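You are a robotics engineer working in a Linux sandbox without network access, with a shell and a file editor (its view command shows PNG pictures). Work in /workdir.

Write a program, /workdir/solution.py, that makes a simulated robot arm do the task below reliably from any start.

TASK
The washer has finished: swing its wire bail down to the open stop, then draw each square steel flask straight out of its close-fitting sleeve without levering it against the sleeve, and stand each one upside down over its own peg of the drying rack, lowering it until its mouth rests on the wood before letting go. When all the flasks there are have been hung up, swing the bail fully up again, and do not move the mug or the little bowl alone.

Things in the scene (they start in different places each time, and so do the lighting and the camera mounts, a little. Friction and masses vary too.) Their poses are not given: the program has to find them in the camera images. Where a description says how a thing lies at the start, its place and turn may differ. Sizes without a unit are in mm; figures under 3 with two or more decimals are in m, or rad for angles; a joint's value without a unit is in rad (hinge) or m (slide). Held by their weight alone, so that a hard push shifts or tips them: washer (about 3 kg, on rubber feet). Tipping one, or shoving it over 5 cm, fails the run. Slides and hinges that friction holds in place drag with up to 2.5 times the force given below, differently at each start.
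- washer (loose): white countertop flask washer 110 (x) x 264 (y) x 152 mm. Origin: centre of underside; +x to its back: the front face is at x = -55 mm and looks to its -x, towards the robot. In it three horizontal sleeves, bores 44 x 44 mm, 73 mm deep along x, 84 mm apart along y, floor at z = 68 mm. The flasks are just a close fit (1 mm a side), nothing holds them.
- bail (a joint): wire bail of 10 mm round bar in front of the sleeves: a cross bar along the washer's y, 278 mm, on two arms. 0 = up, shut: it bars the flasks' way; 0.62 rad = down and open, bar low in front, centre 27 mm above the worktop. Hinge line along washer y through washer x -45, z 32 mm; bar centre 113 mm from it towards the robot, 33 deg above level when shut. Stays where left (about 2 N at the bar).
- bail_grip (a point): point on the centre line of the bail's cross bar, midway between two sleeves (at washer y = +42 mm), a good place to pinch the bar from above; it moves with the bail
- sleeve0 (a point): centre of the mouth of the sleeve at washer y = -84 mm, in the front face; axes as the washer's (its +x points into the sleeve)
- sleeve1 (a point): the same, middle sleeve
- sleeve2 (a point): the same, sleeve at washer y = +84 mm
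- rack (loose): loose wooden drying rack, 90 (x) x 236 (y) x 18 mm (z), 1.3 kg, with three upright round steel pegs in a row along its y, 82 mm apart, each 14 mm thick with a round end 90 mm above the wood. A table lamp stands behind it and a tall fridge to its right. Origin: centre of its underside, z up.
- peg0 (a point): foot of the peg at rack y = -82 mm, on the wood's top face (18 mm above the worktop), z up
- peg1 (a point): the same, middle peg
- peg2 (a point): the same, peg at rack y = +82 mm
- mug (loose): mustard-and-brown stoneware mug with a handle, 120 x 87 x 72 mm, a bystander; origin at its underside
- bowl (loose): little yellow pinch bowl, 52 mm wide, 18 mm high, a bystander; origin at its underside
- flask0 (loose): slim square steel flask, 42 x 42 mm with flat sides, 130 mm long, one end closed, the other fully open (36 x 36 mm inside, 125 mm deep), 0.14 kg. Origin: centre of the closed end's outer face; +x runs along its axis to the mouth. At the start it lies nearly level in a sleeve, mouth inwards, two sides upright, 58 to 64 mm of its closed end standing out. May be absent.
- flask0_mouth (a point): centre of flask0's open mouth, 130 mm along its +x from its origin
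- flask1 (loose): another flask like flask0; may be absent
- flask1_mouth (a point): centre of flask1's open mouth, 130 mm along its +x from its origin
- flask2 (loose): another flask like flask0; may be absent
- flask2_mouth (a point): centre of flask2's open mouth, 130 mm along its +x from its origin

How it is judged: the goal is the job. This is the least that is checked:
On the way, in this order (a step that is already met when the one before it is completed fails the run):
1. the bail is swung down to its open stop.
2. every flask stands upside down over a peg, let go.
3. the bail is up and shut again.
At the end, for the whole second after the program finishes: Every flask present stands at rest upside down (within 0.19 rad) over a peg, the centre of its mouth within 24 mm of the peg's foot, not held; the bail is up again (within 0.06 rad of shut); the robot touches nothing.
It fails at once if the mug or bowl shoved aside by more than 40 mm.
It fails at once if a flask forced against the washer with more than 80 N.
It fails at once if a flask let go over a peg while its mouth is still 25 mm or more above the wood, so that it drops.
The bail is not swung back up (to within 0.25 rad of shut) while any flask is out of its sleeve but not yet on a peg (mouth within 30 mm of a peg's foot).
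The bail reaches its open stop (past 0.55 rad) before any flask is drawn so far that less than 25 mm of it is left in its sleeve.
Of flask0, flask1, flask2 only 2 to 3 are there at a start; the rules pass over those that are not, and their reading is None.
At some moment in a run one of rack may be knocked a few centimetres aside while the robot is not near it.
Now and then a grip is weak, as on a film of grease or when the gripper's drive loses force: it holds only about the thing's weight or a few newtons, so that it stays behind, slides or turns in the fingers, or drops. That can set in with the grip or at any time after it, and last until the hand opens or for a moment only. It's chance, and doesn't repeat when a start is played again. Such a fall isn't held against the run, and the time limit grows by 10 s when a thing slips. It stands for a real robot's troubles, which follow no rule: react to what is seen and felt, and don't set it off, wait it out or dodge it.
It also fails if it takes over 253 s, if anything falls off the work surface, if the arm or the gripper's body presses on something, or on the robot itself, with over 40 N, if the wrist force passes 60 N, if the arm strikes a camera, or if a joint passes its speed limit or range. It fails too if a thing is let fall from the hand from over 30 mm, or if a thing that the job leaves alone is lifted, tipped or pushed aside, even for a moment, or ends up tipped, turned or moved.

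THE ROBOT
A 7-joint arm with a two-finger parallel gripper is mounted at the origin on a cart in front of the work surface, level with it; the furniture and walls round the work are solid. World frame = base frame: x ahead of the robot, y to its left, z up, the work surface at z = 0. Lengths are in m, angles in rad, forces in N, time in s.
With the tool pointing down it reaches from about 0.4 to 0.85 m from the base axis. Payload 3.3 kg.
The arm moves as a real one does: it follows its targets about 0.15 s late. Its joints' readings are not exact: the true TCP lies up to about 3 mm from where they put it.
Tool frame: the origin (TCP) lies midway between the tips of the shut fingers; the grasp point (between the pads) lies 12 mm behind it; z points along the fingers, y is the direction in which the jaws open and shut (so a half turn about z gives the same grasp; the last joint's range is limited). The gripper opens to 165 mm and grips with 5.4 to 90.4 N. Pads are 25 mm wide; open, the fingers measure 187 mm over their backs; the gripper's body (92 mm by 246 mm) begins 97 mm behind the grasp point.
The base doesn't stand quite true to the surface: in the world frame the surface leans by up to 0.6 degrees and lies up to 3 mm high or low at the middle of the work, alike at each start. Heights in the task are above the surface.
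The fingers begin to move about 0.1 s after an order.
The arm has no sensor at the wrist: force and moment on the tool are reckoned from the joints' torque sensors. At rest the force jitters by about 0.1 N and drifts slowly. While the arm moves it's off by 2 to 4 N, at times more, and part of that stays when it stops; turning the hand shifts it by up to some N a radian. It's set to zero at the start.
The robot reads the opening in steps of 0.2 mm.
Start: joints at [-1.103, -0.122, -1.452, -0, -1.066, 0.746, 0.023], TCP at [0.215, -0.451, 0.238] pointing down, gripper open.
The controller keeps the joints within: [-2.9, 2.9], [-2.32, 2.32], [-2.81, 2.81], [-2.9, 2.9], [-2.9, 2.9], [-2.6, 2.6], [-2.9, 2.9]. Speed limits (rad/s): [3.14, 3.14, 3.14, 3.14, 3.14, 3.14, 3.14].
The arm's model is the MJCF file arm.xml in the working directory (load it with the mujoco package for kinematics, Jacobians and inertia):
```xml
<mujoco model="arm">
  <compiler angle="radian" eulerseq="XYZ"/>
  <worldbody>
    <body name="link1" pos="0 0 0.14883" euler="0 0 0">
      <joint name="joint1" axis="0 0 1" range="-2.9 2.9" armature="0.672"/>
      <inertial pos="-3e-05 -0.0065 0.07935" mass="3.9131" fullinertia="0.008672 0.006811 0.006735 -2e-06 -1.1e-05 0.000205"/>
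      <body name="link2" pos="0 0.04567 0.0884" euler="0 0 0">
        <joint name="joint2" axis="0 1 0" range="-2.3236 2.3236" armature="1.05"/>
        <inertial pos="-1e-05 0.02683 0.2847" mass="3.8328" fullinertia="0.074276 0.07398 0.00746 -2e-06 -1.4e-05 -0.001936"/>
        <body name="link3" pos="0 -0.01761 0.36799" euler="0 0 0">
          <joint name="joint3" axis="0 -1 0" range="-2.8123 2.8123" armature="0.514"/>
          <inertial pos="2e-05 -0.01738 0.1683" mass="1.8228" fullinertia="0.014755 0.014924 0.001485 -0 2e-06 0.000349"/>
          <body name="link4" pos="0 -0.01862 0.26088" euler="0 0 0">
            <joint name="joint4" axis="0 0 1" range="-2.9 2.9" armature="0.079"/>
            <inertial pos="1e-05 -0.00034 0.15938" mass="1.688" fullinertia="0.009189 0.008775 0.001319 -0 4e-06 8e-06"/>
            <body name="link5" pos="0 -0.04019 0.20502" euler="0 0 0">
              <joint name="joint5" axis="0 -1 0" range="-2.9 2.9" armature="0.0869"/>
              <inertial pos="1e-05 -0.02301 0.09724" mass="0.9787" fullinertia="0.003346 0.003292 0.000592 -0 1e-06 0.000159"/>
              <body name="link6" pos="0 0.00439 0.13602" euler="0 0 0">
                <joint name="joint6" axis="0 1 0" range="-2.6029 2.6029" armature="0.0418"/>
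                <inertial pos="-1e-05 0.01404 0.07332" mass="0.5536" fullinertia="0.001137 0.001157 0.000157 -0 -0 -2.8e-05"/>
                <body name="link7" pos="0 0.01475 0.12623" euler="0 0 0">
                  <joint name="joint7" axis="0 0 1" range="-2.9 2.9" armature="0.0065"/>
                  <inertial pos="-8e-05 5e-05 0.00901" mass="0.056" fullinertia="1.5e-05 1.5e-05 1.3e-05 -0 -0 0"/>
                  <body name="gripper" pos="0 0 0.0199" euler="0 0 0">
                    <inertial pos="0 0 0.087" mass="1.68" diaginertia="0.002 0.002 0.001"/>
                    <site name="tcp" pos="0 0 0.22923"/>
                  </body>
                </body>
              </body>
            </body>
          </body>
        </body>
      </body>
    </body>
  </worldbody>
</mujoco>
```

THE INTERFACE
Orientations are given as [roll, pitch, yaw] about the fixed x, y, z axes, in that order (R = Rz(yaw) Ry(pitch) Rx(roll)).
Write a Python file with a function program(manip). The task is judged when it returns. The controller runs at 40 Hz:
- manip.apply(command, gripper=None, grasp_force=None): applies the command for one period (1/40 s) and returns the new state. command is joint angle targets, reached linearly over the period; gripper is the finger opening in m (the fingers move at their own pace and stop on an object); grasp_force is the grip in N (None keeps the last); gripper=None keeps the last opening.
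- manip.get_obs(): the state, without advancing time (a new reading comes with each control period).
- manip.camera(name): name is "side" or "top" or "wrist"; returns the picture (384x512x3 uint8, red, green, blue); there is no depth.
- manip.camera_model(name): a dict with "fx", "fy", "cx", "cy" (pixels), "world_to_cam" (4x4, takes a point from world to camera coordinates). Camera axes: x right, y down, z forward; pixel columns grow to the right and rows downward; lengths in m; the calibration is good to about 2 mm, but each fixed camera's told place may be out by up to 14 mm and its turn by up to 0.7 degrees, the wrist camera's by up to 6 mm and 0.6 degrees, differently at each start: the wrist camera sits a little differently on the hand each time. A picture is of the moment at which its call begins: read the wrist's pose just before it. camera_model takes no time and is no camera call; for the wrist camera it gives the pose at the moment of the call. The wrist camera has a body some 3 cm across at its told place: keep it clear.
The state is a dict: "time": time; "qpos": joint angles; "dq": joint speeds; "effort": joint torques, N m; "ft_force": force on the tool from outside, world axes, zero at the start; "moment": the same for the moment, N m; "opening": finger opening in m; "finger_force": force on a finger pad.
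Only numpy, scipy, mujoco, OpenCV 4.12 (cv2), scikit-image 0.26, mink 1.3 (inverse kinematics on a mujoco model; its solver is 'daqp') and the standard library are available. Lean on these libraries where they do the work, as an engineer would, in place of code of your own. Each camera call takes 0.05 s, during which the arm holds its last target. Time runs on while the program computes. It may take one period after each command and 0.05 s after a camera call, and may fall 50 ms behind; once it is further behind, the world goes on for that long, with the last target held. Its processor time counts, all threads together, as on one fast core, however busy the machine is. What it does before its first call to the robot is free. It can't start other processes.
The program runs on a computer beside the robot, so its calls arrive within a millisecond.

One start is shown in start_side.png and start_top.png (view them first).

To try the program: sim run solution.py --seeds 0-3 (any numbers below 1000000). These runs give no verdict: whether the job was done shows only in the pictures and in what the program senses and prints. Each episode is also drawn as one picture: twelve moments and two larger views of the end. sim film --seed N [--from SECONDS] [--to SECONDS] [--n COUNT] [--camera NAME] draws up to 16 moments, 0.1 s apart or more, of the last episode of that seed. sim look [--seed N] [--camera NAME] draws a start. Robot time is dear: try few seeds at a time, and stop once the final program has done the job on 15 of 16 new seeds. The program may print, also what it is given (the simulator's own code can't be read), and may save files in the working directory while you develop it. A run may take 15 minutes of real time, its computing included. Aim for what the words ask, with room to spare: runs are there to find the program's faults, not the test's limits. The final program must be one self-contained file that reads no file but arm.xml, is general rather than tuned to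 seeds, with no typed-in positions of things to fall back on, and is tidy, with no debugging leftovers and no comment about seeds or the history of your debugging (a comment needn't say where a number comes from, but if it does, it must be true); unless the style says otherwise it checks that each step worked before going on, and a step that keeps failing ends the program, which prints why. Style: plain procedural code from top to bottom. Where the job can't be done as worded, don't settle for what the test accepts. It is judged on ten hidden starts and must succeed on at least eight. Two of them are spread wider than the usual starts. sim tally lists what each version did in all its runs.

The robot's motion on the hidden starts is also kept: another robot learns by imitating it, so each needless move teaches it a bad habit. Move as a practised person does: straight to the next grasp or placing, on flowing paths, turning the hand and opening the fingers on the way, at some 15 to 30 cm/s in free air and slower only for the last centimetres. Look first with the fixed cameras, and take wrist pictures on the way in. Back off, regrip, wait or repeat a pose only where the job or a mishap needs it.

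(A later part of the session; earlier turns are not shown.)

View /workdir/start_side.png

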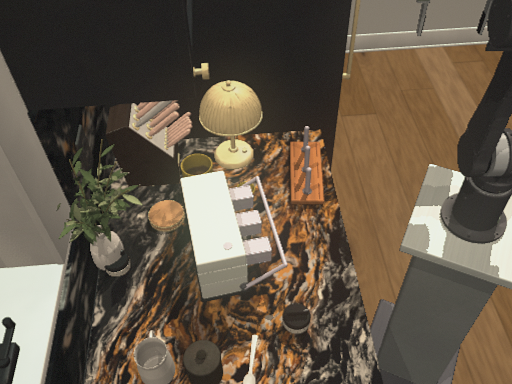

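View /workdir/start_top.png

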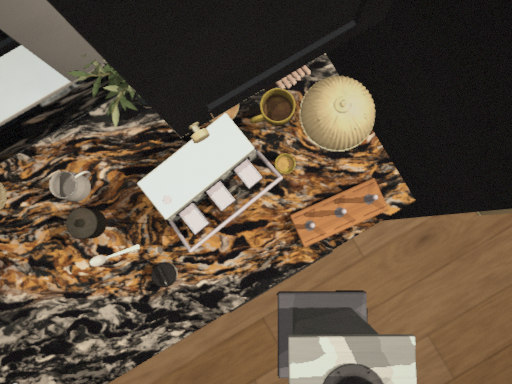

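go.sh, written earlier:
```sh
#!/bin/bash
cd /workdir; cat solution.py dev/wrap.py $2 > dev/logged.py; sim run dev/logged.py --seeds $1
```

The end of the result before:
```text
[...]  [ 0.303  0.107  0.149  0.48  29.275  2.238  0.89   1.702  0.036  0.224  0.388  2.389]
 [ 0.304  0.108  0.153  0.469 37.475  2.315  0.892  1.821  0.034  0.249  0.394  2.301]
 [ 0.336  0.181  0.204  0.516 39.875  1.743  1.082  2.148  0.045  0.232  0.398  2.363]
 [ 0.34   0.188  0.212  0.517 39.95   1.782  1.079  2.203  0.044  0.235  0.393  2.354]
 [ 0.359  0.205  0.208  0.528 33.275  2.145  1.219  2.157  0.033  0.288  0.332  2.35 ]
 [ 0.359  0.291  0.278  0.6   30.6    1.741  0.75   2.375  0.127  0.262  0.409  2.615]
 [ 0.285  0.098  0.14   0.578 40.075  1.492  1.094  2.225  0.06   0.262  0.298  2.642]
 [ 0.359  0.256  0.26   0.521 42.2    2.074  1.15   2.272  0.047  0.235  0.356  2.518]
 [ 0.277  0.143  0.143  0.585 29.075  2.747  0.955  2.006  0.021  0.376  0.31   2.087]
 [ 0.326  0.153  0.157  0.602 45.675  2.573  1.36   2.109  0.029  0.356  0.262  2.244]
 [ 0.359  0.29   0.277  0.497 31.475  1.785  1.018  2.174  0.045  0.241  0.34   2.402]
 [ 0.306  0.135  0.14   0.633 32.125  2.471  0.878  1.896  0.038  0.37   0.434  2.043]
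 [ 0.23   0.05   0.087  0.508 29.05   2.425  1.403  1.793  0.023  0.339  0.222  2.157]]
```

```bash
cd /workdir && python - <<'E'
import sys;sys.path.insert(0,'dev')
from show import *
d=ds[2];uv=np.array([[.866,.5,0],[-.5,.866,0],[0,0,1]])
print('knob',uv@tri([ray(d['top_model'],(401/2,270/2)),ray(d['side_model'],((1455-1024)/2,132/2))]))
print('corner',uv@tri([ray(d['top_model'],(368/2,277/2)),ray(d['side_model'],((1432-1024)/2,185/2))]))
print('side cam',uv@np.linalg.inv(d['side_model']['world_to_cam'])[:3,3])
E
sed -i 's/abs(L\[:,2\]).max()\]/abs(L[:,2]).max(),L[:,4].min(),L[:,5].min(),L[:,5].max()]/; s/1020 1058 1059 1067 1027 1037 1035 1075 1028 1012/1020 1034 1058 1067 1027 1007 1075 1028 1012 1072/; s/(3,6,12,13,24)/(8,9,12,13,49)/' dev/t24.py
python dev/t24.py "[0,0,-1.7,0,-1.2,0,0]" "[0,1,1.5,1,.7,.5,.2]" > /tmp/a1 & python dev/t24.py "[0,0,-1.7,0,-1.1,.3,0]" "[0,1,1.2,1,.7,.8,.2]" > /tmp/a2 &  python dev/t24.py "[0,0,-1.8,0,-1,.4,0]" "[0,.7,1.5,1,.8,.8,.2]" > /tmp/a3; wait; cat /tmp/a[123]
```

```text
knob [ 0.6575 -0.0185  0.5055]
corner [0.6779 0.0095 0.4643]
side cam [0.6024 0.8283 1.0572]
['[0,0,-1.7,0,-1.2,0,0]', '[0,1,1.5,1,.7,.5,.2]'] 
 P4 P5 P6 u T j7 j4 v err r5 z5 j3
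[[ 0.273  0.083  0.129  0.497 29.05   2.368  1.263  1.767  0.017  0.308  0.281  2.225 -1.841 -0.459  0.739]
 [ 0.319  0.166  0.2    0.522 38.425  1.793  0.846  2.084  0.045  0.257  0.408  2.352 -1.846 -1.091  0.739]
 [ 0.342  0.173  0.229  0.527 38.45   2.224  1.189  1.746  0.026  0.231  0.287  2.366 -1.934 -0.786  0.739]
 [ 0.298  0.106  0.153  0.469 37.475  2.315  0.891  1.821  0.023  0.249  0.397  2.309 -1.898 -0.713  0.739]
 [ 0.327  0.178  0.204  0.516 39.875  1.73   1.076  2.15   0.032  0.232  0.401  2.365 -1.955 -1.007  0.739]
 [ 0.329  0.171  0.208  0.498 29.55   1.749  0.832  2.31   0.05   0.242  0.41   2.43  -1.861 -0.947  0.739]
 [ 0.358  0.291  0.278  0.6   30.575  1.741  0.748  2.375  0.154  0.262  0.409  2.62  -1.864 -0.911  0.81 ]
 [ 0.276  0.09   0.14   0.578 40.05   1.488  1.081  2.261  0.044  0.262  0.301  2.648 -1.856 -0.713  0.913]
 [ 0.358  0.252  0.26   0.521 42.2    2.058  1.143  2.274  0.033  0.235  0.36   2.521 -1.928 -0.877  0.772]
 [ 0.331  0.196  0.221  0.504 39.25   1.607  0.749  2.261  0.031  0.283  0.43   2.386 -1.847 -1.077  0.739]
 [ 0.309  0.128  0.193  0.478 28.825  2.091  0.894  1.632  0.018  0.319  0.403  2.15  -1.872 -0.571  0.739]
 [ 0.358  0.2    0.224  0.484 33.9    2.092  0.857  2.013  0.021  0.308  0.42   2.287 -1.942 -0.526  0.739]
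 [ 0.358  0.285  0.277  0.497 31.475  1.785  1.018  2.172  0.031  0.241  0.344  2.404 -1.939 -0.821  0.739]
 [ 0.304  0.132  0.14   0.633 32.125  2.471  0.878  1.892  0.029  0.37   0.434  2.046 -1.881 -0.382  1.408]
 [ 0.358  0.291  0.281  0.5   40.575  1.489  0.906  2.242  0.039  0.285  0.433  2.389 -1.877 -0.868  0.739]]
['[0,0,-1.7,0,-1.1,.3,0]', '[0,1,1.2,1,.7,.8,.2]'] 
 P4 P5 P6 u T j7 j4 v err r5 z5 j3
[[ 0.309  0.112  0.129  0.497 29.05   2.353  1.255  1.761  0.017  0.309  0.3    2.309 -1.668 -0.15   0.735]
 [ 0.34   0.19   0.2    0.522 38.425  1.793  0.786  2.01   0.025  0.255  0.418  2.441 -1.674 -0.622  0.735]
 [ 0.357  0.203  0.229  0.527 38.45   2.202  1.189  1.741  0.025  0.232  0.308  2.433 -1.664 -0.377  0.735]
 [ 0.323  0.136  0.153  0.469 37.475  2.292  0.873  1.815  0.022  0.25   0.413  2.383 -1.668 -0.314  0.735]
 [ 0.349  0.201  0.204  0.516 39.85   1.754  1.042  2.182  0.028  0.232  0.419  2.438 -1.658 -0.539  0.735]
 [ 0.351  0.197  0.208  0.498 29.475  1.748  0.768  2.211  0.035  0.24   0.422  2.494 -1.674 -0.563  0.735]
 [ 0.358  0.301  0.278  0.6   30.35   1.742  0.748  2.375  0.046  0.26   0.403  2.652 -1.694 -0.575  0.743]
 [ 0.289  0.102  0.14   0.578 39.95   1.488  1.031  2.228  0.032  0.26   0.318  2.693 -1.685 -0.42   0.852]
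 [ 0.358  0.265  0.26   0.521 41.95   1.953  1.1    2.231  0.03   0.234  0.382  2.568 -1.664 -0.453  0.746]
 [ 0.351  0.216  0.221  0.504 39.125  1.607  0.75   2.153  0.024  0.283  0.435  2.464 -1.674 -0.573  0.735]
 [ 0.344  0.162  0.193  0.478 28.825  2.072  0.878  1.629  0.018  0.32   0.414  2.244 -1.702 -0.2    0.735]
 [ 0.358  0.219  0.224  0.484 33.875  2.038  0.851  2.008  0.02   0.308  0.439  2.35  -1.718 -0.216  0.735]
 [ 0.358  0.291  0.277  0.497 31.425  1.786  1.016  2.197  0.029  0.24   0.365  2.465 -1.687 -0.403  0.735]
 [ 0.333  0.16   0.139  0.633 32.125  2.47   0.876  1.899  0.026  0.37   0.443  2.133 -1.711 -0.079  1.234]
 [ 0.358  0.3    0.281  0.5   40.35   1.419  0.851  2.213  0.027  0.283  0.443  2.466 -1.708 -0.476  0.735]]
['[0,0,-1.8,0,-1,.4,0]', '[0,.7,1.5,1,.8,.8,.2]'] 
 P4 P5 P6 u T j7 j4 v err r5 z5 j3
[[ 0.318  0.127  0.129  0.497 29.05   2.346  1.256  1.742  0.016  0.309  0.304  2.342 -1.438 -0.042  0.757]
 [ 0.352  0.201  0.2    0.522 38.425  1.791  0.77   1.997  0.024  0.255  0.417  2.475 -1.444 -0.488  0.832]
 [ 0.358  0.22   0.229  0.527 38.45   2.193  1.191  1.725  0.025  0.233  0.312  2.474 -1.456 -0.205  0.833]
 [ 0.338  0.151  0.153  0.469 37.475  2.283  0.869  1.797  0.022  0.25   0.415  2.421 -1.448 -0.16   0.757]
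 [ 0.358  0.214  0.204  0.516 39.825  1.782  1.033  2.145  0.028  0.233  0.421  2.482 -1.429 -0.349  0.912]
 [ 0.358  0.209  0.208  0.498 29.45   1.746  0.759  2.17   0.033  0.239  0.421  2.53  -1.444 -0.419  0.805]
 [ 0.358  0.306  0.278  0.6   30.275  1.741  0.75   2.348  0.045  0.26   0.402  2.664 -1.462 -0.43   0.907]
 [ 0.307  0.117  0.14   0.578 39.9    1.492  1.039  2.201  0.037  0.26   0.323  2.712 -1.454 -0.271  1.029]
 [ 0.358  0.273  0.26   0.521 41.825  1.905  1.086  2.24   0.029  0.233  0.388  2.606 -1.488 -0.264  0.967]
 [ 0.358  0.225  0.221  0.504 39.1    1.607  0.752  2.155  0.025  0.283  0.433  2.488 -1.444 -0.462  0.78 ]
 [ 0.358  0.176  0.192  0.478 28.825  2.066  0.873  1.616  0.015  0.321  0.414  2.283 -1.47  -0.078  0.758]
 [ 0.358  0.239  0.224  0.484 33.825  2.012  0.851  2.004  0.019  0.308  0.442  2.382 -1.578 -0.012  0.85 ]
 [ 0.358  0.299  0.277  0.497 31.375  1.785  1.016  2.223  0.029  0.239  0.371  2.509 -1.496 -0.222  0.939]
 [ 0.353  0.175  0.139  0.633 32.125  2.47   0.877  1.897  0.032  0.37   0.443  2.167 -1.477  0.028  1.391]
 [ 0.358  0.305  0.281  0.5   40.35   1.419  0.839  2.215  0.027  0.283  0.443  2.49  -1.475 -0.374  0.831]]
```

```bash
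cd /workdir && cat > /tmp/e.py <<'E'
import sys;sys.path.insert(0,'/workdir/dev');from ed import *
P='/workdir/solution.py'
rep(P,"np.array([0, 1, 1.5, 1, 0.7, 0.5, 0.2])","np.array([0, 0.7, 1.5, 1, 0.8, 0.8, 0.2])")
rep(P,"np.array([0, 0, -1.7, 0, -1.2, 0, 0])","np.array([0, 0, -1.8, 0, -1.0, 0.4, 0])")
rep(P,'''def roomiest(''','''def outward_lean(poses):
    """How far the hand leans away from the robot, which brings the wrist towards the wall cupboard."""
    poses = np.transpose(poses)
    return -np.sin(poses[4]) * np.cos(poses[3] - bearing(poses))


def roomiest(''')
rep(P,'''        near, _ = crowding(s, path[::8], grip)
''','''        near = crowding(s, path[::8], grip)[0] + (np.maximum(outward_lean(path[::8]), 0) / 0.2) ** 2
''')
rep(P,'''    outward = -hand_frame(pose)[:2, 2] @ unit(pose[:2])
''','')
rep(P,"and outward < 0.35 and upright","and outward_lean(pose) < 0.35 and upright")
setfn(P,'lower_flask','''
def slide_rack(s, peg, low, aside):
    """With the flask round a peg but above the bail, push the peg aside until the flask has room."""
    way, distance = unit(aside), np.linalg.norm(aside)
    poses = timed(route([s.hand, low, low + aside + 0.04 * way], 0.01), speed=0.06)
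    follow(s, poses, lambda: mouth_offset(s, peg) @ way[:3] > distance + 0.009 or not holding(s))
    follow(s, timed(route([s.hand, low + aside])))
    settle(s, 0.003)
    track_rack(s, [take_picture(s, name) for name in ("top", "side", "wrist")])
    s.forces = []


def lower_flask(s, peg):
    """Lower the flask round a peg. True if its mouth has come to rest on the wood."""
    above, inside, low, down = (hang_pose(s, peg, s.grip, s.hand[3], z)
                                for z in (PEG_TIP + 0.008, PEG_TIP - 0.028, PEG_FOOT + 0.024, PEG_FOOT - 0.012))
    aside, pace = bail_shift(s, peg, s.hand[3]), dict(speed=0.15, arrival=0.025, creep=0.012)
    poses = timed(route([s.hand, above, inside, low + aside, down + aside], 0.012), **pace)
    entry = np.sum(poses[:, 2] > inside[2])
    if press(s, poses[:entry], -UP[:3], 6.0):
        return False
    track_rack(s, [take_picture(s, "wrist")])
    if np.linalg.norm(mouth_offset(s, peg)[:2]) > 0.014:
        return False
    rest = poses[entry:]
    if np.linalg.norm(aside) > 0.008:
        slide_rack(s, peg, low, aside)
        rest = timed(route([s.hand, down + aside]), **pace)
    felt = press(s, [*rest, *[rest[-1]] * 6], -UP[:3], 4.5)
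    if holding(s) and not (felt and mouth_offset(s, peg)[2] < 0.008):
        measure_grip(s)
    return holding(s) and mouth_offset(s, peg)[2] < 0.008
''')
rep(P,'''        if not (arrived and track_rack(s, [wrist, take_picture(s, "top")])):
            continue
''','''        if not arrived:
            continue
        track_rack(s, [wrist, take_picture(s, "top"), take_picture(s, "side")])
''')
rep(P,'''or some centimetres aside if that fits clearly better. False if not seen."""''','''or some centimetres aside if that fits clearly better."""''')
rep(P,'''    return max(unmoved, knocked) > 0
''','')
W='/workdir/dev/wrap.py'
rep(W,"if not o or abs(d).max()>3 or _V else None","if abs(d).max()>3 or abs(d).max()<1e-6 or abs(t)>1.5 or _V else None")
E
python /tmp/e.py; python dev/t24.py "[0,0,-1.8,0,-1,.4,0]" "[0,.7,1.5,1,.8,.8,.2]"; dev/go.sh 1034,1020,1028 2>&1 | sed 's/np.float64//g'; python dev/ends.py 1034 1020 1028
```

View /workdir/dev/e.png

```text
['[0,0,-1.8,0,-1,.4,0]', '[0,.7,1.5,1,.8,.8,.2]'] 
 P4 P5 P6 u T j7 j4 v err r5 z5 j3
[[ 0.318  0.127  0.129  0.489 29.125  2.371  1.256  1.742  0.016  0.309  0.304  2.342 -1.438 -0.042  0.757]
 [ 0.352  0.201  0.2    0.522 38.35   1.791  0.77   1.997  0.024  0.255  0.417  2.475 -1.444 -0.488  0.832]
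 [ 0.358  0.22   0.229  0.527 39.375  2.193  1.191  1.725  0.025  0.233  0.312  2.474 -1.456 -0.205  0.833]
 [ 0.338  0.151  0.153  0.469 37.575  2.394  0.869  1.797  0.022  0.25   0.415  2.421 -1.448 -0.16   0.757]
 [ 0.358  0.214  0.204  0.516 39.925  2.232  1.033  2.145  0.028  0.233  0.421  2.482 -1.429 -0.349  0.912]
 [ 0.358  0.209  0.208  0.498 29.45   1.746  0.759  2.17   0.033  0.239  0.421  2.53  -1.444 -0.419  0.805]
 [ 0.358  0.306  0.278  0.6   30.275  1.741  0.75   2.348  0.045  0.26   0.402  2.664 -1.462 -0.43   0.907]
 [ 0.307  0.117  0.14   0.516 40.375  1.492  1.038  2.201  0.037  0.26   0.323  2.712 -1.454 -0.271  0.926]
 [ 0.358  0.273  0.26   0.509 41.875  1.932  1.086  2.24   0.029  0.233  0.388  2.606 -1.488 -0.264  0.967]
 [ 0.358  0.225  0.221  0.494 39.225  2.115  0.752  2.155  0.025  0.283  0.433  2.488 -1.444 -0.462  0.78 ]
 [ 0.358  0.176  0.192  0.478 28.825  2.066  0.873  1.616  0.015  0.321  0.414  2.283 -1.47  -0.078  0.758]
 [ 0.358  0.239  0.224  0.481 33.9    2.012  0.851  2.004  0.019  0.308  0.442  2.382 -1.578 -0.012  0.85 ]
 [ 0.358  0.299  0.277  0.497 31.5    2.362  1.016  2.223  0.029  0.239  0.371  2.509 -1.496 -0.222  0.939]
 [ 0.353  0.175  0.139  0.575 31.95   2.209  0.877  1.897  0.021  0.37   0.443  2.167 -1.477  0.028  1.098]
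 [ 0.358  0.305  0.281  0.491 40.475  1.982  0.839  2.215  0.027  0.283  0.443  2.49  -1.475 -0.374  0.831]]
seed 1034: ran (44.75 s, 0.12 s of it while the program computed)
  peaks (forces smoothed over 0.04 s; joint_speed as a share of its limit): {'wrist_N': 19.61, 'joint_speed': 0.57}
  printed:
      0.1 #3 survey [0, 1, 2] washer [0.578 0.353] 38 rack [0.488 0.097] 6
      2.6 #4   track_rack ['wrist'] None [-7.8  4.4 -1.9] 0.0
      4.2 #6   track_washer [ 1.5 -3.5  1.1] 0.0
      6.8 #9 swing_bail 0.620
     11.2 #12  track_rack ['top'] None [-0. -0.  0.] -0.0
     11.5 #14  track_rack ['top'] None [-0. -0.  0.] -0.0
     11.6 #15 draw_flask (0, 0) True [30.  -2.6 44.8]
     14.2 #18  track_rack ['wrist', 'top', 'side'] None [-8.7 -8.2 -0.2] 7.3
     15.7 #19  lower_flask True [ 0.2 -0.2  0.1] [30.  -2.6 44.8] turn 119
     20.8 #24 draw_flask (1, 1) True [30.  -3.8 45.5]
     23.5 #27  track_rack ['wrist', 'top', 'side'] None [28.9 10.9 -0.1] -0.3
     25.4 #31  lower_flask True [0.4 0.3 3.1] [30.  -4.1 45.6] turn 129
     30.7 #36 draw_flask (2, 2) True [30. -3. 45.]
     33.6 #39   bail_shift [-13.377 -10.791]
     36.2 #43   track_rack ['top', 'side', 'wrist'] None [0. 0. 0.] 0.0
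     36.9 #43  lower_flask True [-13.8 -10.2   1.2] [30.  -3.2 45.1] turn 139
     42.5 #48  track_rack ['top', 'side'] None [-11.8   7.5   0.4] 6.9
     42.6 #48 swing_bail 0.020
    Done: every flask is on a peg and the bail is shut.
    T 43.3 F 22 dq 1.79 dips stalls
    dev/data/v2_5049.pkl
seed 1020: ran (32.16 s, 0.13 s of it while the program computed)
  peaks (forces smoothed over 0.04 s; joint_speed as a share of its limit): {'wrist_N': 17.76, 'joint_speed': 0.55}
  printed:
      0.1 #3 survey [0, 1] washer [0.538 0.368] 58 rack [0.484 0.042] 20
      2.6 #4   track_rack ['wrist'] None [-11.6  -8.1  -0.7] 0.2
      6.8 #9 swing_bail 0.620
     11.4 #12  track_rack ['top'] None [-0.  0.  0.] -0.0
     11.4 #13 draw_flask (0, 0) True [30.  -3.8 29.5]
     15.6 #17  lower_flask True [ 1.4 -0.3  4.5] [30.  -4.3 29.8] turn 138
     20.6 #21  track_rack ['top'] None [0. 0. 0.] -0.0
     20.7 #22 draw_flask (1, 1) True [30. -3. 45.]
     24.6 #26  lower_flask True [0.5 0.8 1. ] [30. -3. 45.] turn 118
     30.0 #31 swing_bail -0.010
    Done: every flask is on a peg and the bail is shut.
    T 30.7 F 18 dq 1.72 dips stalls
    dev/data/v2_2552.pkl
seed 1028: ran (43.64 s, 0.12 s of it while the program computed)
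  peaks (forces smoothed over 0.04 s; joint_speed as a share of its limit): {'wrist_N': 17.58, 'joint_speed': 0.65}
  printed:
      0.1 #3 survey [0, 1, 2] washer [0.59  0.376] 34 rack [0.45  0.142] 2
      2.7 #4   track_rack ['wrist'] None [-10.5  -5.4  -0.8] 0.0
      6.9 #9 swing_bail 0.620
     11.3 #12  track_rack ['top'] None [-0. -0.  0.] 0.0
     11.3 #13 draw_flask (0, 0) True [30.  -5.1 70.3]
     14.7 #17   track_rack ['wrist'] None [0. 0. 0.] -0.0
     15.5 #17  lower_flask True [ 0.4 -0.5  4. ] [30.  -5.8 70.6] turn 124
     20.8 #22 draw_flask (1, 1) True [30.  -6.8 71.3]
     24.3 #26   track_rack ['wrist'] None [ 0.  0. -0.] -0.0
     25.1 #26  lower_flask True [ 0.5 -0.4  5.6] [30.  -7.7 71.8] turn 134
     31.4 #31 draw_flask (2, 2) True [30.  -2.8 36.9]
     35.8 #35  lower_flask True [0.7 1.5 3. ] [30.  -3.2 37.1] turn 134
     41.5 #40 swing_bail -0.010
    Done: every flask is on a peg and the bail is shut.
    T 42.2 F 21 dq 2.04 dips stalls
    dev/data/v2_8235.pkl
seed 1020 drawn, picture: /workdir/pics/film_46_1020.png
seed 1028 drawn, picture: /workdir/pics/film_46_1028.png
seed 1034 drawn, picture: /workdir/pics/film_46_1034.png
3 run
```

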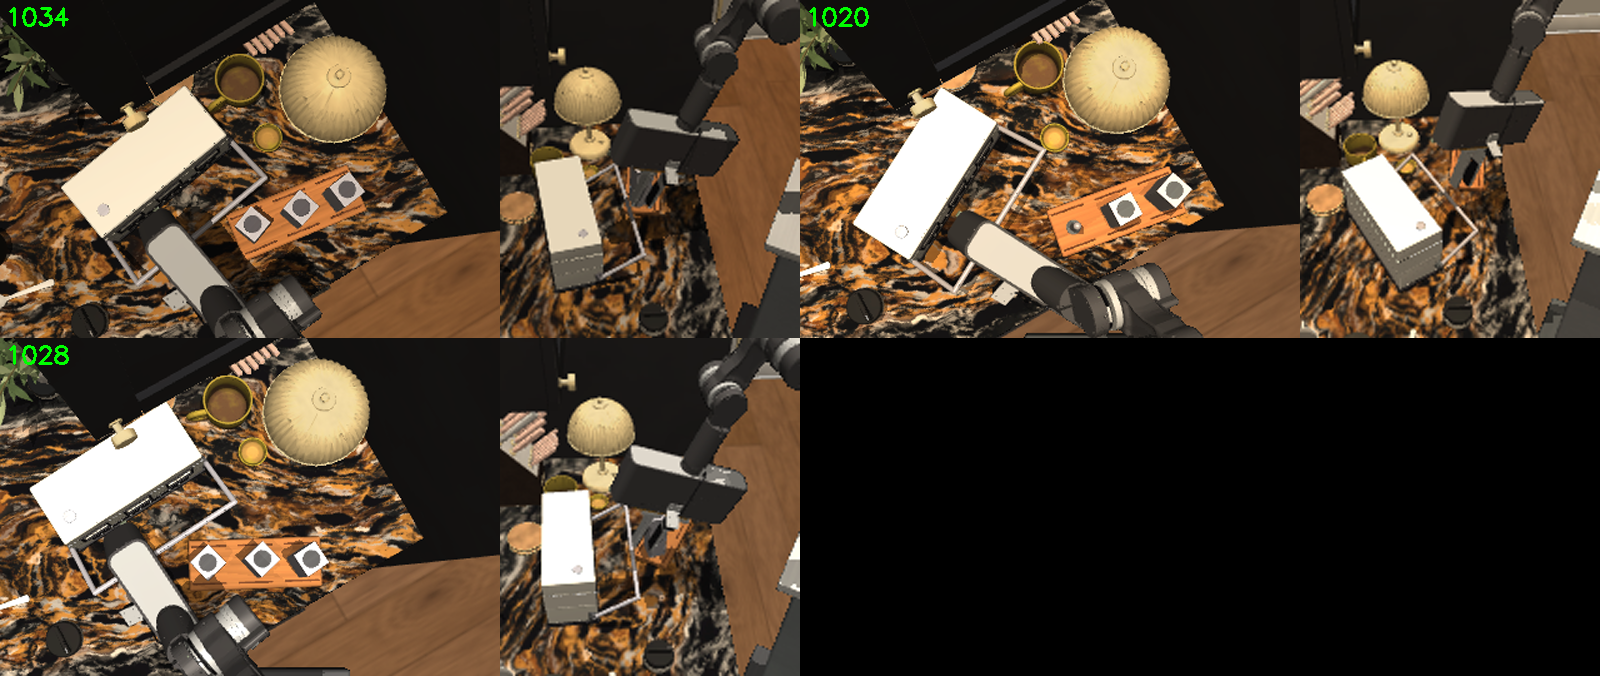

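```bash
cd /workdir && python dev/show.py v2_5049 41.3 42.7 2; cat > dev/t25.py <<'E'
from show import *
rng=np.random.default_rng(1);rot=float(sys.argv[1]);res={}
src=open('solution.py').read().replace('[0.02, 0.02, 0, 0, 0, 0.04]','[0.02, 0.02, 0, 0, 0, %f]'%rot);exec(src,S.__dict__)
for f in sorted(glob.glob('dev/data/v2_*.pkl')):
    n=f[9:-4];log,pics=load(n)
    if n[-1] in 'ab' or n=='v2_8235x': continue
    for i,p in enumerate(pics[:-5]):
        if p['cam']=='wrist' and p['where']=='hang_flask' and pics[i+1]['cam']=='top' and pics[i+1]['where']=='hang_flask':
            ii=[i,i+1]+([i+2] if pics[i+2]['cam']=='side' else []);s,vs=restore(pics,ii);S.track_rack(s,vs)
            p0,c0=dict(s.pose),s.covariance.copy();m=(vs[0].hand@S.held_frame(s.grip)@[.13,0,0,1])[:3];peg=min(range(3),key=lambda k:np.linalg.norm(S.peg_point(s,k)-m));P0=S.peg_point(s,peg);o=[]
            for k in range(6):
                a=rng.uniform(0,6.28);d=rng.uniform(.012,.045);s.pose={**p0,'rack':p0['rack']@S.frame((d*np.cos(a),d*np.sin(a),0),(0,0,rng.normal(0,.06)))};s.covariance=c0.copy()
                S.track_rack(s,vs);e=np.linalg.norm(S.peg_point(s,peg)-P0)*1000;o.append(round(e));res.setdefault(len(ii),[]).append(e)
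            if max(o)>5: print(n,i,len(ii),peg,o)
print(rot,{k:(len(v),np.mean(np.array(v)>5),np.mean(np.array(v)>12)) for k,v in res.items()})
E
python dev/t25.py .04 > /tmp/a1 & python dev/t25.py .07 > /tmp/a2; wait; cat /tmp/a1 /tmp/a2
```

```text
41.30 [425.2 289.7  61.3] [ 39. 158. -90.] err [ -2.1  -0.7 -19.2] F [ 8.2 -2.8 -7.2] op 9.6 ff 14.0
41.35 [426.3 290.7  67. ] [ 39. 158. -90.] err [ -3.1  -0.7 -19.7] F [ 8.5 -4.6 -9.5] op 9.6 ff 14.0
41.40 [427.6 291.8  72.6] [ 39. 158. -90.] err [ -4.   -0.7 -19.8] F [ 8.7 -5.6 -9.9] op 9.6 ff 14.0
41.45 [428.9 292.9  77.4] [ 39. 158. -90.] err [ -4.7  -0.7 -19.2] F [ 8.2 -3.2 -9.5] op 9.6 ff 14.0
41.50 [430.1 293.8  81.2] [ 39. 158. -90.] err [ -5.   -0.7 -17.7] F [ 7.8 -3.7 -9.4] op 9.6 ff 14.0
41.55 [431.1 294.7  84.4] [ 39. 158. -90.] err [ -5.   -0.7 -16.1] F [ 7.  -4.6 -9.4] op 9.6 ff 14.0
41.60 [432.  295.5  86.9] [ 39. 158. -90.] err [ -4.7  -0.6 -14.2] F [ 7.7 -3.6 -7.7] op 9.6 ff 14.0
41.65 [432.8 296.1  88.9] [ 39. 158. -90.] err [ -4.3  -0.6 -12.3] F [  7.3  -4.1 -10.8] op 9.6 ff 14.0
41.70 [433.5 296.7  90.6] [ 39. 158. -90.] err [ -3.9  -0.6 -10.6] F [  7.9  -3.5 -12.3] op 9.6 ff 14.0
41.75 [434.1 297.1  92. ] [ 39. 158. -90.] err [-3.3 -0.6 -9. ] F [ 10.2  -4.1 -12.7] op 9.6 ff 14.0
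41.80 [434.5 297.5  93.1] [ 39. 158. -90.] err [-2.9 -0.6 -7.9] F [  9.5  -4.  -13.8] op 9.6 ff 14.0
41.85 [434.9 297.8  94. ] [ 39. 158. -90.] err [-2.5 -0.6 -7. ] F [ 12.   -3.8 -14.8] op 9.6 ff 14.0
41.90 [435.3 298.1  94.8] [ 39. 158. -90.] err [-2.3 -0.6 -6.4] F [ 14.2  -4.7 -13.5] op 9.6 ff 14.0
41.95 [435.6 298.4  95.4] [ 39. 158. -90.] err [-2.1 -0.6 -5.9] F [ 13.3  -5.1 -14.7] op 9.6 ff 14.0
42.00 [435.9 298.6  96.1] [ 39. 158. -90.] err [-2.1 -0.6 -5.7] F [ 13.   -4.7 -13.1] op 9.6 ff 14.0
42.05 [436.  298.7  96.4] [ 39. 158. -90.] err [-1.9 -0.6 -5.3] F [ 13.1  -4.3 -12.1] op 9.6 ff 14.0
42.10 [436.2 298.8  96.7] [ 39. 158. -90.] err [-1.8 -0.6 -4.9] F [ 12.2  -4.8 -13.2] op 9.6 ff 14.0
42.15 [436.3 299.   97. ] [ 39. 158. -90.] err [-1.7 -0.6 -4.8] F [ 11.3  -4.5 -12.7] op 9.6 ff 14.0
42.20 [436.4 299.1  97.3] [ 39. 158. -90.] err [-1.7 -0.6 -4.7] F [ 11.5  -4.2 -13.2] op 9.6 ff 14.0
42.25 [436.6 299.2  97.6] [ 39. 158. -90.] err [-1.8 -0.6 -4.7] F [ 11.7  -4.4 -13.3] op 9.6 ff 14.0
42.30 [436.6 299.2  97.7] [ 39. 158. -90.] err [-1.7 -0.6 -4.5] F [ 11.8  -4.7 -13.5] op 9.6 ff 14.0
42.35 [436.6 299.2  97.7] [ 39. 158. -90.] err [-1.6 -0.6 -4.3] F [ 11.4  -4.8 -13.1] op 9.6 ff 14.0
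42.40 [436.6 299.2  97.7] [ 39. 158. -90.] err [-1.6 -0.6 -4.2] F [ 11.3  -4.5 -13. ] op 9.6 ff 14.0
42.45 [436.6 299.2  97.7] [ 39. 158. -90.] err [-1.6 -0.6 -4.2] F [ 11.4  -4.5 -12.9] op 9.6 ff 14.0
42.65 [436.4 299.1  98.3] [ 39. 158. -90.] err [-1.9 -0.1 -3.6] F [ 2.3 -3.8 -0.4] op 25.2 ff 0.0
42.70 [436.  298.7  99.7] [ 39. 158. -90.] err [-1.  -0.1 -4.3] F [ 0.6 -4.3  0. ] op 26.9 ff 0.0
v2_0393 12 2 0 [0, 0, 0, 40, 0, 0]
v2_0393 20 2 1 [0, 0, 0, 0, 0, 8]
v2_0393 38 2 2 [0, 28, 40, 6, 28, 36]
v2_0698 12 2 0 [1, 0, 0, 0, 44, 27]
v2_0698 20 2 1 [17, 71, 1, 1, 16, 17]
v2_1448 13 2 0 [0, 30, 0, 0, 0, 0]
v2_1448 21 2 1 [0, 28, 0, 0, 36, 0]
v2_1448 29 2 2 [0, 0, 84, 0, 0, 0]
v2_2237 12 2 0 [1, 1, 1, 33, 1, 1]
v2_2237 20 2 1 [69, 34, 0, 0, 2, 0]
v2_2465 13 2 0 [0, 33, 0, 1, 1, 0]
v2_3253 13 2 0 [42, 5, 0, 26, 36, 30]
v2_3253 21 2 1 [0, 0, 22, 0, 0, 22]
v2_3253 29 2 2 [0, 0, 21, 0, 0, 0]
v2_5049 15 3 0 [0, 0, 0, 0, 78, 0]
v2_5357 12 2 0 [22, 34, 22, 16, 22, 10]
v2_5357 22 2 1 [7, 0, 0, 6, 0, 0]
v2_5357 30 2 2 [0, 0, 0, 1, 0, 27]
v2_7267 12 2 0 [0, 0, 0, 38, 0, 0]
v2_7267 20 2 1 [0, 0, 48, 10, 0, 0]
v2_7267 28 2 2 [33, 0, 9, 9, 0, 0]
v2_8235 22 3 1 [16, 1, 0, 1, 1, 1]
v2_9670 12 2 0 [38, 51, 42, 30, 41, 22]
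v2_9670 20 2 1 [0, 43, 0, 0, 23, 2]
v2_9771 20 2 1 [10, 0, 0, 0, 0, 0]
v2_9795 20 2 1 [0, 30, 0, 47, 0, 43]
v2_9795 28 2 0 [0, 0, 1, 68, 0, 1]
0.04 {2: (180, np.float64(0.3111111111111111), np.float64(0.2611111111111111)), 3: (54, np.float64(0.037037037037037035), np.float64(0.037037037037037035))}
v2_0393 12 2 0 [0, 0, 0, 40, 0, 0]
v2_0393 20 2 1 [7, 10, 0, 7, 0, 9]
v2_0393 38 2 2 [6, 27, 40, 6, 27, 36]
v2_0698 12 2 0 [0, 0, 0, 0, 44, 27]
v2_0698 20 2 1 [16, 71, 1, 1, 17, 17]
v2_1448 13 2 0 [0, 30, 0, 0, 0, 0]
v2_1448 21 2 1 [0, 28, 0, 0, 0, 0]
v2_1448 29 2 2 [0, 0, 84, 0, 0, 0]
v2_2237 12 2 0 [1, 1, 1, 33, 1, 0]
v2_2237 20 2 1 [69, 34, 0, 0, 2, 0]
v2_2465 13 2 0 [0, 33, 0, 0, 1, 0]
v2_3253 13 2 0 [42, 11, 0, 26, 36, 30]
v2_3253 21 2 1 [0, 0, 21, 0, 0, 25]
v2_3253 29 2 2 [0, 0, 22, 0, 0, 0]
v2_5049 15 3 0 [0, 0, 0, 0, 76, 0]
v2_5357 12 2 0 [22, 34, 22, 16, 22, 10]
v2_5357 22 2 1 [7, 0, 0, 6, 0, 0]
v2_5357 30 2 2 [0, 0, 13, 0, 0, 26]
v2_7267 12 2 0 [0, 0, 0, 38, 0, 0]
v2_7267 20 2 1 [0, 0, 46, 11, 0, 0]
v2_7267 28 2 2 [29, 0, 17, 8, 0, 0]
v2_9670 12 2 0 [38, 51, 51, 0, 41, 1]
v2_9670 20 2 1 [0, 43, 0, 0, 23, 1]
v2_9771 20 2 1 [1, 15, 0, 0, 0, 0]
v2_9795 20 2 1 [0, 30, 0, 47, 0, 6]
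v2_9795 28 2 0 [1, 0, 0, 67, 1, 1]
0.07 {2: (180, np.float64(0.3277777777777778), np.float64(0.25555555555555554)), 3: (54, np.float64(0.018518518518518517), np.float64(0.018518518518518517))}
```

```bash
cd /workdir && cat > dev/rk.py <<'E'
from show import *
def cases():
  for f in sorted(glob.glob('dev/data/v2_*.pkl')):
    n=f[9:-4];log,pics=load(n)
    if n[-1] in 'ab': continue
    for i,p in enumerate(pics[:-5]):
        w=p['where']
        if p['cam']=='wrist' and w=='hang_flask' and pics[i+1]['cam']=='top' and pics[i+1]['where']=='hang_flask': ii=[i,i+1]+([i+2] if pics[i+2]['cam']=='side' else []);k='H%d'%len(ii)
        elif p['cam']=='wrist' and w=='hang_flask/lower_flask': ii=[i];k='M'
        elif p['cam']=='top' and w=='draw_flask': ii=[i];k='D'
        else: continue
        s,vs=restore(pics,ii);nxt=pics[ii[-1]+1]['state'];s.pose,s.covariance=dict(nxt['pose']),nxt['covariance'].copy()
        m=(vs[0].hand@S.held_frame(s.grip)@[.13,0,0,1])[:3];peg=min(set(range(3))-set(s.pegs),key=lambda k:np.linalg.norm(S.peg_point(s,k)-m))
        yield n,i,k,s,vs,peg
E
cat > dev/t26.py <<'E'
from rk import *
rng=np.random.default_rng(1);res={}
src=open('solution.py').read().replace("    if agreed.mean() < 0.35","    global LAST;LAST=(agreed.mean(),len(agreed),(peak*agreed).mean())\n    if agreed.mean() < 0.35");exec(src,S.__dict__)
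for n,i,k,s,vs,peg in cases():
    p0,c0=dict(s.pose),s.covariance.copy();o=[]
    for j in range(9):
        a=rng.uniform(0,6.28);d=rng.uniform(.010,.045)*(j>0);s.pose={**p0,'rack':p0['rack']@S.frame((d*np.cos(a),d*np.sin(a),0),(0,0,rng.normal(0,.04)*(j>0)))};s.covariance=c0.copy()
        S.LAST=(0,0,0);S.loosen(s,'rack',S.ARM_ERROR);S.refine(s,vs,'rack');res.setdefault((k,j>0),[]).append(S.LAST)
for k in sorted(res):
    a=np.array(res[k]);print(k,len(a),'share',np.percentile(a[:,0],[0,5,10,25,50,75,90,97,100]).round(2),'n',np.percentile(a[:,1],[0,10,50,100]),'q',np.percentile(a[:,2],[0,5,10,25,50,75,90,97,100]).round(2))
E
python dev/t26.py
```

```text
('D', False) 39 share [0.   0.   0.   0.73 0.8  0.88 0.95 0.97 0.97] n [ 0.  0. 24. 40.] q [0.   0.   0.   0.46 0.59 0.64 0.69 0.73 0.74]
('D', True) 312 share [0.   0.   0.   0.   0.05 0.12 0.21 0.29 0.57] n [ 0.  6. 24. 40.] q [0.   0.   0.   0.   0.02 0.06 0.11 0.18 0.36]
('H2', False) 30 share [0.   0.63 0.69 0.8  0.85 0.91 0.93 0.96 1.  ] n [ 0.  16.9 25.5 53. ] q [0.   0.38 0.46 0.56 0.61 0.64 0.67 0.71 0.72]
('H2', True) 240 share [0.   0.   0.   0.03 0.06 0.13 0.21 0.5  0.82] n [ 0. 14. 23. 59.] q [0.   0.   0.   0.01 0.03 0.07 0.12 0.32 0.59]
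('H3', False) 9 share [0.62 0.63 0.63 0.67 0.75 0.81 0.85 0.89 0.9 ] n [29.  30.6 51.  68. ] q [0.42 0.43 0.45 0.48 0.53 0.56 0.59 0.62 0.63]
('H3', True) 72 share [0.   0.02 0.03 0.05 0.09 0.17 0.32 0.44 0.48] n [29.  32.2 49.  77. ] q [0.   0.01 0.01 0.02 0.05 0.11 0.22 0.28 0.31]
('M', False) 38 share [0.   0.14 0.62 0.78 0.89 0.95 1.   1.   1.  ] n [ 0.  13.7 16.  32. ] q [0.   0.07 0.39 0.54 0.61 0.67 0.71 0.75 0.79]
('M', True) 304 share [0.   0.   0.   0.   0.05 0.11 0.18 0.25 0.55] n [ 0.  9. 16. 41.] q [0.   0.   0.   0.   0.02 0.05 0.09 0.14 0.42]
```

```bash
cd /workdir && cat > /tmp/e.py <<'E'
import sys;sys.path.insert(0,'/workdir/dev');from ed import *
P='/workdir/solution.py'
rep(P,'''def refine(s, views, body):
    """Update the filter with a body's outline. Returns how much was found: 0, and no change, if too little."""''','''def refine(s, views, body, share=0.35):
    """Update the filter with a body's outline and return how well it fits: 0, and no change, below this share."""''')
rep(P,"    if agreed.mean() < 0.35 or agreed.sum() < 5:","    if agreed.mean() < share or agreed.sum() < 5:")
rep(P,"    return peak[agreed].sum()\n","    return peak[agreed].sum() * agreed.mean()\n")
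setfn(P,'locate','''
def locate(s, body, guesses, spread, looks, share=0.35):
    """Refine each guess at a body's pose with each group of pictures and keep the best. False if none fits."""
    poses, covariance = s.pose, s.covariance
    best = 2.0, poses, covariance
    for guess in guesses:
        s.pose, s.covariance = {**poses, body: guess}, covariance.copy()
        loosen(s, body, spread)
        fit = sum(refine(s, views, body, share) for views in looks)
        if fit > 1.1 * best[0]:
            best = fit, s.pose, s.covariance
    _, s.pose, s.covariance = best
    return s.pose is not poses
''')
rep(P,'''    locate(s, "washer", washers, (top, side))
    locate(s, "rack", racks, (top, side))
''','''    for body, guesses in (("washer", washers), ("rack", racks)):
        if not locate(s, body, guesses, [0.02, 0.02, 0.0025, 0.005, 0.005, 0.04], ([top], [side])):
            raise RuntimeError(f"the {body} is not to be seen")
''')
setfn(P,'track_rack','''
def rack_in_place(s, views):
    """Refine the rack where it was. False if it doesn't show there."""
    loosen(s, "rack", ARM_ERROR)
    return refine(s, views, "rack", 0.58) > 0


def track_rack(s, views):
    """Refine the rack where it was, or else look for it some centimetres aside."""
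    if not rack_in_place(s, views):
        shifts = [(0, 0, 0)] + [(0.03 * np.cos(way), 0.03 * np.sin(way), 0) for way in np.arange(6) * np.pi / 3]
        locate(s, "rack", [s.pose["rack"] @ frame(shift) for shift in shifts], [0.012, 0.012, 0, 0, 0, 0.06], [views], 0.5)
''')
rep(P,'''    track_rack(s, [take_picture(s, "wrist")])
    if np.linalg''','''    wrist = take_picture(s, "wrist")
    if not rack_in_place(s, [wrist]):
        track_rack(s, [wrist, take_picture(s, "top"), take_picture(s, "side")])
    if np.linalg''')
rep(P,'''    settle(s, 0.003)
    track_rack(s, [take_picture(s, name) for name in ("top", "side", "wrist")])
    s.forces = []
''','''    settle(s, 0.003)
    s.forces = []
''')
rep(P,"if s.bail > BAIL_OPEN - 0.04 if end else s.bail < 0.03:","if (s.bail - end) * (1 if end else -1) > -0.04:")
rep('/workdir/dev/dry2.py',"S.track_washer=lambda s:None;","S.track_washer=lambda s:None;S.rack_in_place=lambda s,v:True;")
E
python /tmp/e.py; cat > dev/t25.py <<'E'
from rk import *
rng=np.random.default_rng(1);res={};tt={}
for c,(n,i,k,s,vs,peg) in enumerate(cases()):
    if k=='M' or c%4!=int(sys.argv[1]): continue
    p0,c0=dict(s.pose),s.covariance.copy();o=[];P0=S.peg_point(s,peg)
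    for j in range(7):
        a=rng.uniform(0,6.28);d=rng.uniform(.010,.045)*(j>0);s.pose={**p0,'rack':p0['rack']@S.frame((d*np.cos(a),d*np.sin(a),0),(0,0,rng.normal(0,.05)*(j>0)))};s.covariance=c0.copy();P1=S.peg_point(s,peg)
        t=time.process_time();S.track_rack(s,vs);tt.setdefault((k,j>0),[]).append(time.process_time()-t);e=np.linalg.norm(S.peg_point(s,peg)-P0)*1000;stay=np.linalg.norm(S.peg_point(s,peg)-P1)<1e-6
        o.append(-1 if stay else round(e));res.setdefault(k,[]).append(o[-1])
    if max(o)>5 or min(o)<0: print(n,i,k,peg,o)
print({k:(len(v),'stay',int(np.sum(np.array(v)<0)),'wrong',int(np.sum(np.array(v)>5))) for k,v in res.items()},{k:round(float(np.mean(v)),2) for k,v in tt.items()})
E
for i in 0 1 2 3; do python dev/t25.py $i > /tmp/a$i & done; wait; cat /tmp/a[0-3]
```

```text
v2_2237 28 H2 2 [0, 1, 0, 1, 0, 14, 0]
v2_2552 11 D 2 [-1, -1, -1, -1, -1, -1, -1]
v2_5049 13 D 2 [-1, -1, -1, -1, -1, -1, -1]
v2_5357 12 H2 0 [-1, -1, -1, -1, -1, -1, -1]
{'D': (63, 'stay', 14, 'wrong', 0), 'H2': (63, 'stay', 7, 'wrong', 1), 'H3': (21, 'stay', 0, 'wrong', 0)} {('D', False): 0.04, ('D', True): 0.18, ('H2', False): 0.06, ('H2', True): 0.36, ('H3', False): 0.06, ('H3', True): 0.53}
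v2_0698 18 D 2 [-1, -1, -1, -1, -1, -1, -1]
v2_2465 19 D 2 [-1, -1, -1, -1, -1, -1, -1]
v2_8235 20 D 2 [0, 2, 2, 44, 1, 1, -1]
{'H2': (49, 'stay', 0, 'wrong', 0), 'D': (56, 'stay', 15, 'wrong', 1), 'H3': (28, 'stay', 0, 'wrong', 0)} {('H2', False): 0.04, ('H2', True): 0.33, ('D', False): 0.05, ('D', True): 0.18, ('H3', False): 0.06, ('H3', True): 0.61}
v2_0698 10 D 1 [0, -1, 2, -1, -1, -1, -1]
v2_0698 20 H2 1 [0, 1, 1, 17, 17, 1, 1]
v2_8235 11 D 2 [-1, -1, -1, -1, -1, -1, -1]
{'D': (63, 'stay', 12, 'wrong', 0), 'H2': (49, 'stay', 0, 'wrong', 2), 'H3': (7, 'stay', 0, 'wrong', 0)} {('D', False): 0.05, ('D', True): 0.19, ('H2', False): 0.05, ('H2', True): 0.35, ('H3', False): 0.05, ('H3', True): 0.44}
v2_2552 20 D 2 [-1, -1, -1, -1, -1, -1, -1]
v2_5049 11 D 2 [-1, -1, -1, -1, -1, -1, -1]
v2_9670 10 D 2 [-1, -1, -1, -1, -1, -1, -1]
{'D': (91, 'stay', 21, 'wrong', 0), 'H2': (49, 'stay', 0, 'wrong', 0), 'H3': (7, 'stay', 0, 'wrong', 0)} {('D', False): 0.05, ('D', True): 0.19, ('H2', False): 0.04, ('H2', True): 0.34, ('H3', False): 0.07, ('H3', True): 0.47}
```

```bash
cd /workdir && cat > /tmp/e.py <<'E'
import sys;sys.path.insert(0,'/workdir/dev');from ed import *
P='/workdir/solution.py'
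setfn(P,'track_rack','''
def track_rack(s, views):
    """Refine the rack where it was, or else look for it some centimetres aside. False if it isn't seen."""
    shifts = [(0, 0, 0)] + [(0.03 * np.cos(way), 0.03 * np.sin(way), 0) for way in np.arange(6) * np.pi / 3]
    return rack_in_place(s, views) or locate(
        s, "rack", [s.pose["rack"] @ frame(shift) for shift in shifts], [0.012, 0.012, 0, 0, 0, 0.06], [views], 0.5)
''')
rep(P,'''    for _ in range(8):
        arrived = move(s, plan_carry''','''    for attempt in range(8):
        arrived = move(s, plan_carry''')
rep(P,'''        track_rack(s, [wrist, take_picture(s, "top"), take_picture(s, "side")])
        if np.linalg.norm((hang''','''        if not track_rack(s, [wrist, take_picture(s, "top"), take_picture(s, "side")]) and attempt < 2:
            continue
        if np.linalg.norm((hang''')
setfn(P,'search_pegs','')
setfn(P,'search_worktop','''
def search_worktop(s, sights):
    """Best fit of a flask lying, leaning or standing within reach: score and pose. The first sight is the top's."""
    eye, lines = rays(s, sights[0].view, np.argwhere(cv2.blur(sights[0].steel, (7, 7)) > 0.55)[:, ::-1])
    spots = (eye + lines * (FLASK_WIDTH - eye[2]) / lines[:, 2:])[:, :2]
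    spots = spots[abs(np.linalg.norm(spots, axis=1) - np.mean(REACH)) < np.ptp(REACH) / 2]
    pegs = np.array([peg_point(s, peg)[:2] for peg in range(3) if peg not in s.pegs])
    draws = np.c_[RANDOM.choice(np.r_[spots, pegs], 4000), np.zeros(4000),
                  RANDOM.choice([0, 0, 0, 0.3, 0.3, 0.7, 1.1, np.pi / 2], 4000),
                  np.zeros(4000), RANDOM.choice([0, 0, 0, PEG_FOOT], 4000)]
    draws[:400] = np.c_[RANDOM.choice(pegs, 400), np.tile([0, np.pi / 2, 0, PEG_FOOT], (400, 1))]
    draws[:, :3] += RANDOM.normal(0, [0.007, 0.007, 10], (4000, 3))

    def score(states):
        return flask_fit(s, sights, resting(s, states)) - 0.3 * abs(states[:, 4]) - 5 * abs(states[:, 5])

    fit, state = climb(score, draws, [0.008, 0.008, 0.15, 0.15, 0.15, 0.005], 9)
    return fit, resting(s, state[None])[0]
''')
setfn(P,'find_flask','''
def find_flask(s):
    """Find the missing flask: in a sleeve, round a peg, or loose. If in doubt, look again with the hand out of the way."""
    for cameras in (("top", "side"), ("top", "side", "wrist")):
        views = [take_picture(s, name) for name in cameras]
        track_rack(s, views)
        sights = [sight(s, view) for view in views]
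        (sleeve_fit, sleeve, end), (fit, flask) = search_sleeves(s, sights), search_worktop(s, sights)
        if sleeve_fit > max(0.3, 0.75 * fit):
            s.sleeves[sleeve] = end
            return
        middle = moved(flask, (FLASK_LENGTH / 2, 0, 0))
        for peg in {0, 1, 2} - set(s.pegs):
            offset = middle - peg_point(s, peg, PEG_FOOT + FLASK_LENGTH / 2)
            if fit > 0.4 and abs(flask[2, 0]) > 0.98 and np.linalg.norm(offset * [1, 1, 2]) < 0.02:
                s.pegs[peg] = bearing(flask[:3, 1]) - heading(s.pose["rack"])
                return
        if "wrist" not in cameras:
            arrange(s, FLASK_OPENING)
            move(s, clear_route(s, departure(s), [lookout(s)])[1:])
            settle(s, 0.004)
    if fit < 0.6:
        raise RuntimeError("a flask got away and is nowhere to be seen")
    s.loose = closed_end_first(s, views, flask)
''')
rep('/workdir/dev/wrap.py',"_trace('search_pegs',lambda s,a,o,b:'%.2f %d %.2f'%o)\n","")
E
python /tmp/e.py
cat > /tmp/f1.py <<'E'
_TAG='c';_FAULTS=[('lower_flask',1,.36,.16,'drop'),('hang_flask',2,1.1,.15,'drop')]
_ho=hang_options
def hang_options(s,*a):
    r=s.manip
    return [] if 'plan_pick' in r.stack and r.calls['plan_pick']==1 else _ho(s,*a)
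E
dev/go.sh 9 "dev/fault.py /tmp/f1.py" 2>&1 | sed 's/np.float64//g'
```

```text
seed 9: ran (59.06 s, 0.58 s of it while the program computed)
  peaks (forces smoothed over 0.04 s; joint_speed as a share of its limit): {'wrist_N': 17.42, 'joint_speed': 0.63}
  printed:
      0.1 #3 survey [0, 1, 2] washer [0.519 0.362] 29 rack [0.471 0.037] 24
      2.7 #4   track_rack ['wrist'] True [-12.9  -2.4  -0.2] -0.1
      6.8 #9 swing_bail 0.620
     11.4 #13 draw_flask (0, 0) True [30.  -2.4 52.6]
     14.7 FAULT drop
     15.0 #17  lower_flask False [ 0.9  0.4 51.8] [30.  -2.4 52.6] turn 119
     15.0 #17 hang_flask False
     15.4 #19  search_sleeves -0.49 0 -0.106
     15.4 #19  search_worktop 0.55 (array([ 0.479, -0.066,  0.13 ]), array([ 0.172,  0.135, -0.976]))
     18.3 #22  search_sleeves -0.67 0 -0.106
     18.3 #22  search_worktop 1.95 (array([ 0.498, -0.038,  0.147]), array([ 0.024, -0.029, -0.999]))
     18.3 #22 find_flask {1: -0.116, 2: -0.116} [0] None
     22.2 #26 draw_flask (1, 1) True [30.  -2.6 44.8]
     23.3 FAULT drop
     23.4 #26  move STOPPED op 42.9 ff 0.0
     23.5 #27  rim_grip None
     23.8 #30  measure_grip None [ 35.1  -6.3 -12.3]
     23.9 #30  move STOPPED op 0.4 ff 0.0
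     23.9 #30 hang_flask False
     24.3 #32  search_sleeves -0.14 0 -0.118
     24.3 #32  search_worktop 1.36 (array([0.404, 0.156, 0.043]), array([0.864, 0.485, 0.136]))
     25.9 #35  search_sleeves -0.20 0 -0.116
     25.9 #35  search_worktop 2.77 (array([0.4  , 0.159, 0.051]), array([0.907, 0.419, 0.038]))
     25.9 #35 find_flask {2: -0.116} [0] (array([0.4  , 0.159, 0.051]), array([0.907, 0.419, 0.038]))
     25.9 #35  plan_pick 40.1 [0.482 0.196 0.057 0.43  2.705 0.   ] [0.09  0.003 1.172] [0.412 0.299 0.043 0.5   2.943 0.   ]
     31.1 #35 pick_up False
     31.3 #37  search_sleeves -0.23 1 -0.110
     31.3 #37  search_worktop -0.03 (array([0.404, 0.114, 0.129]), array([ 0.022, -0.05 , -0.999]))
     33.4 #40  search_sleeves 1.32 1 -0.180
     33.4 #40  search_worktop 2.94 (array([0.34 , 0.26 , 0.068]), array([ 0.814,  0.443, -0.377]))
     33.4 #40 find_flask {2: -0.116} [0] (array([0.34 , 0.26 , 0.068]), array([ 0.814,  0.443, -0.377]))
     33.4 #40  plan_pick 3.7 [0.365 0.274 0.059 0.499 2.705 0.   ] [0.03  0.003 0.748] None
     36.7 #43  measure_grip None [30.7  2.2 42.8]
     36.7 #43 pick_up True
     40.8 #47  lower_flask True [0.7 0.2 1.3] [30.7  2.2 42.8] turn 119
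     46.4 #51  track_rack ['top'] True [-17.4  -7.4   0.1] 0.5
     46.5 #52 draw_flask (2, 2) True [30.  -3.6 45.4]
     51.1 #56  lower_flask True [0.5 1.  0.6] [30.  -3.6 45.4] turn 129
     56.9 #61 swing_bail 0.005
    Done: every flask is on a peg and the bail is shut.
    T 57.6 F 19 dq 1.96 dips stalls 18.2:0.28 25.8:0.37 33.3:0.25
    dev/data/v2_2237c.pkl
seed 9 drawn, picture: /workdir/pics/film_47_9.png
1 run
```

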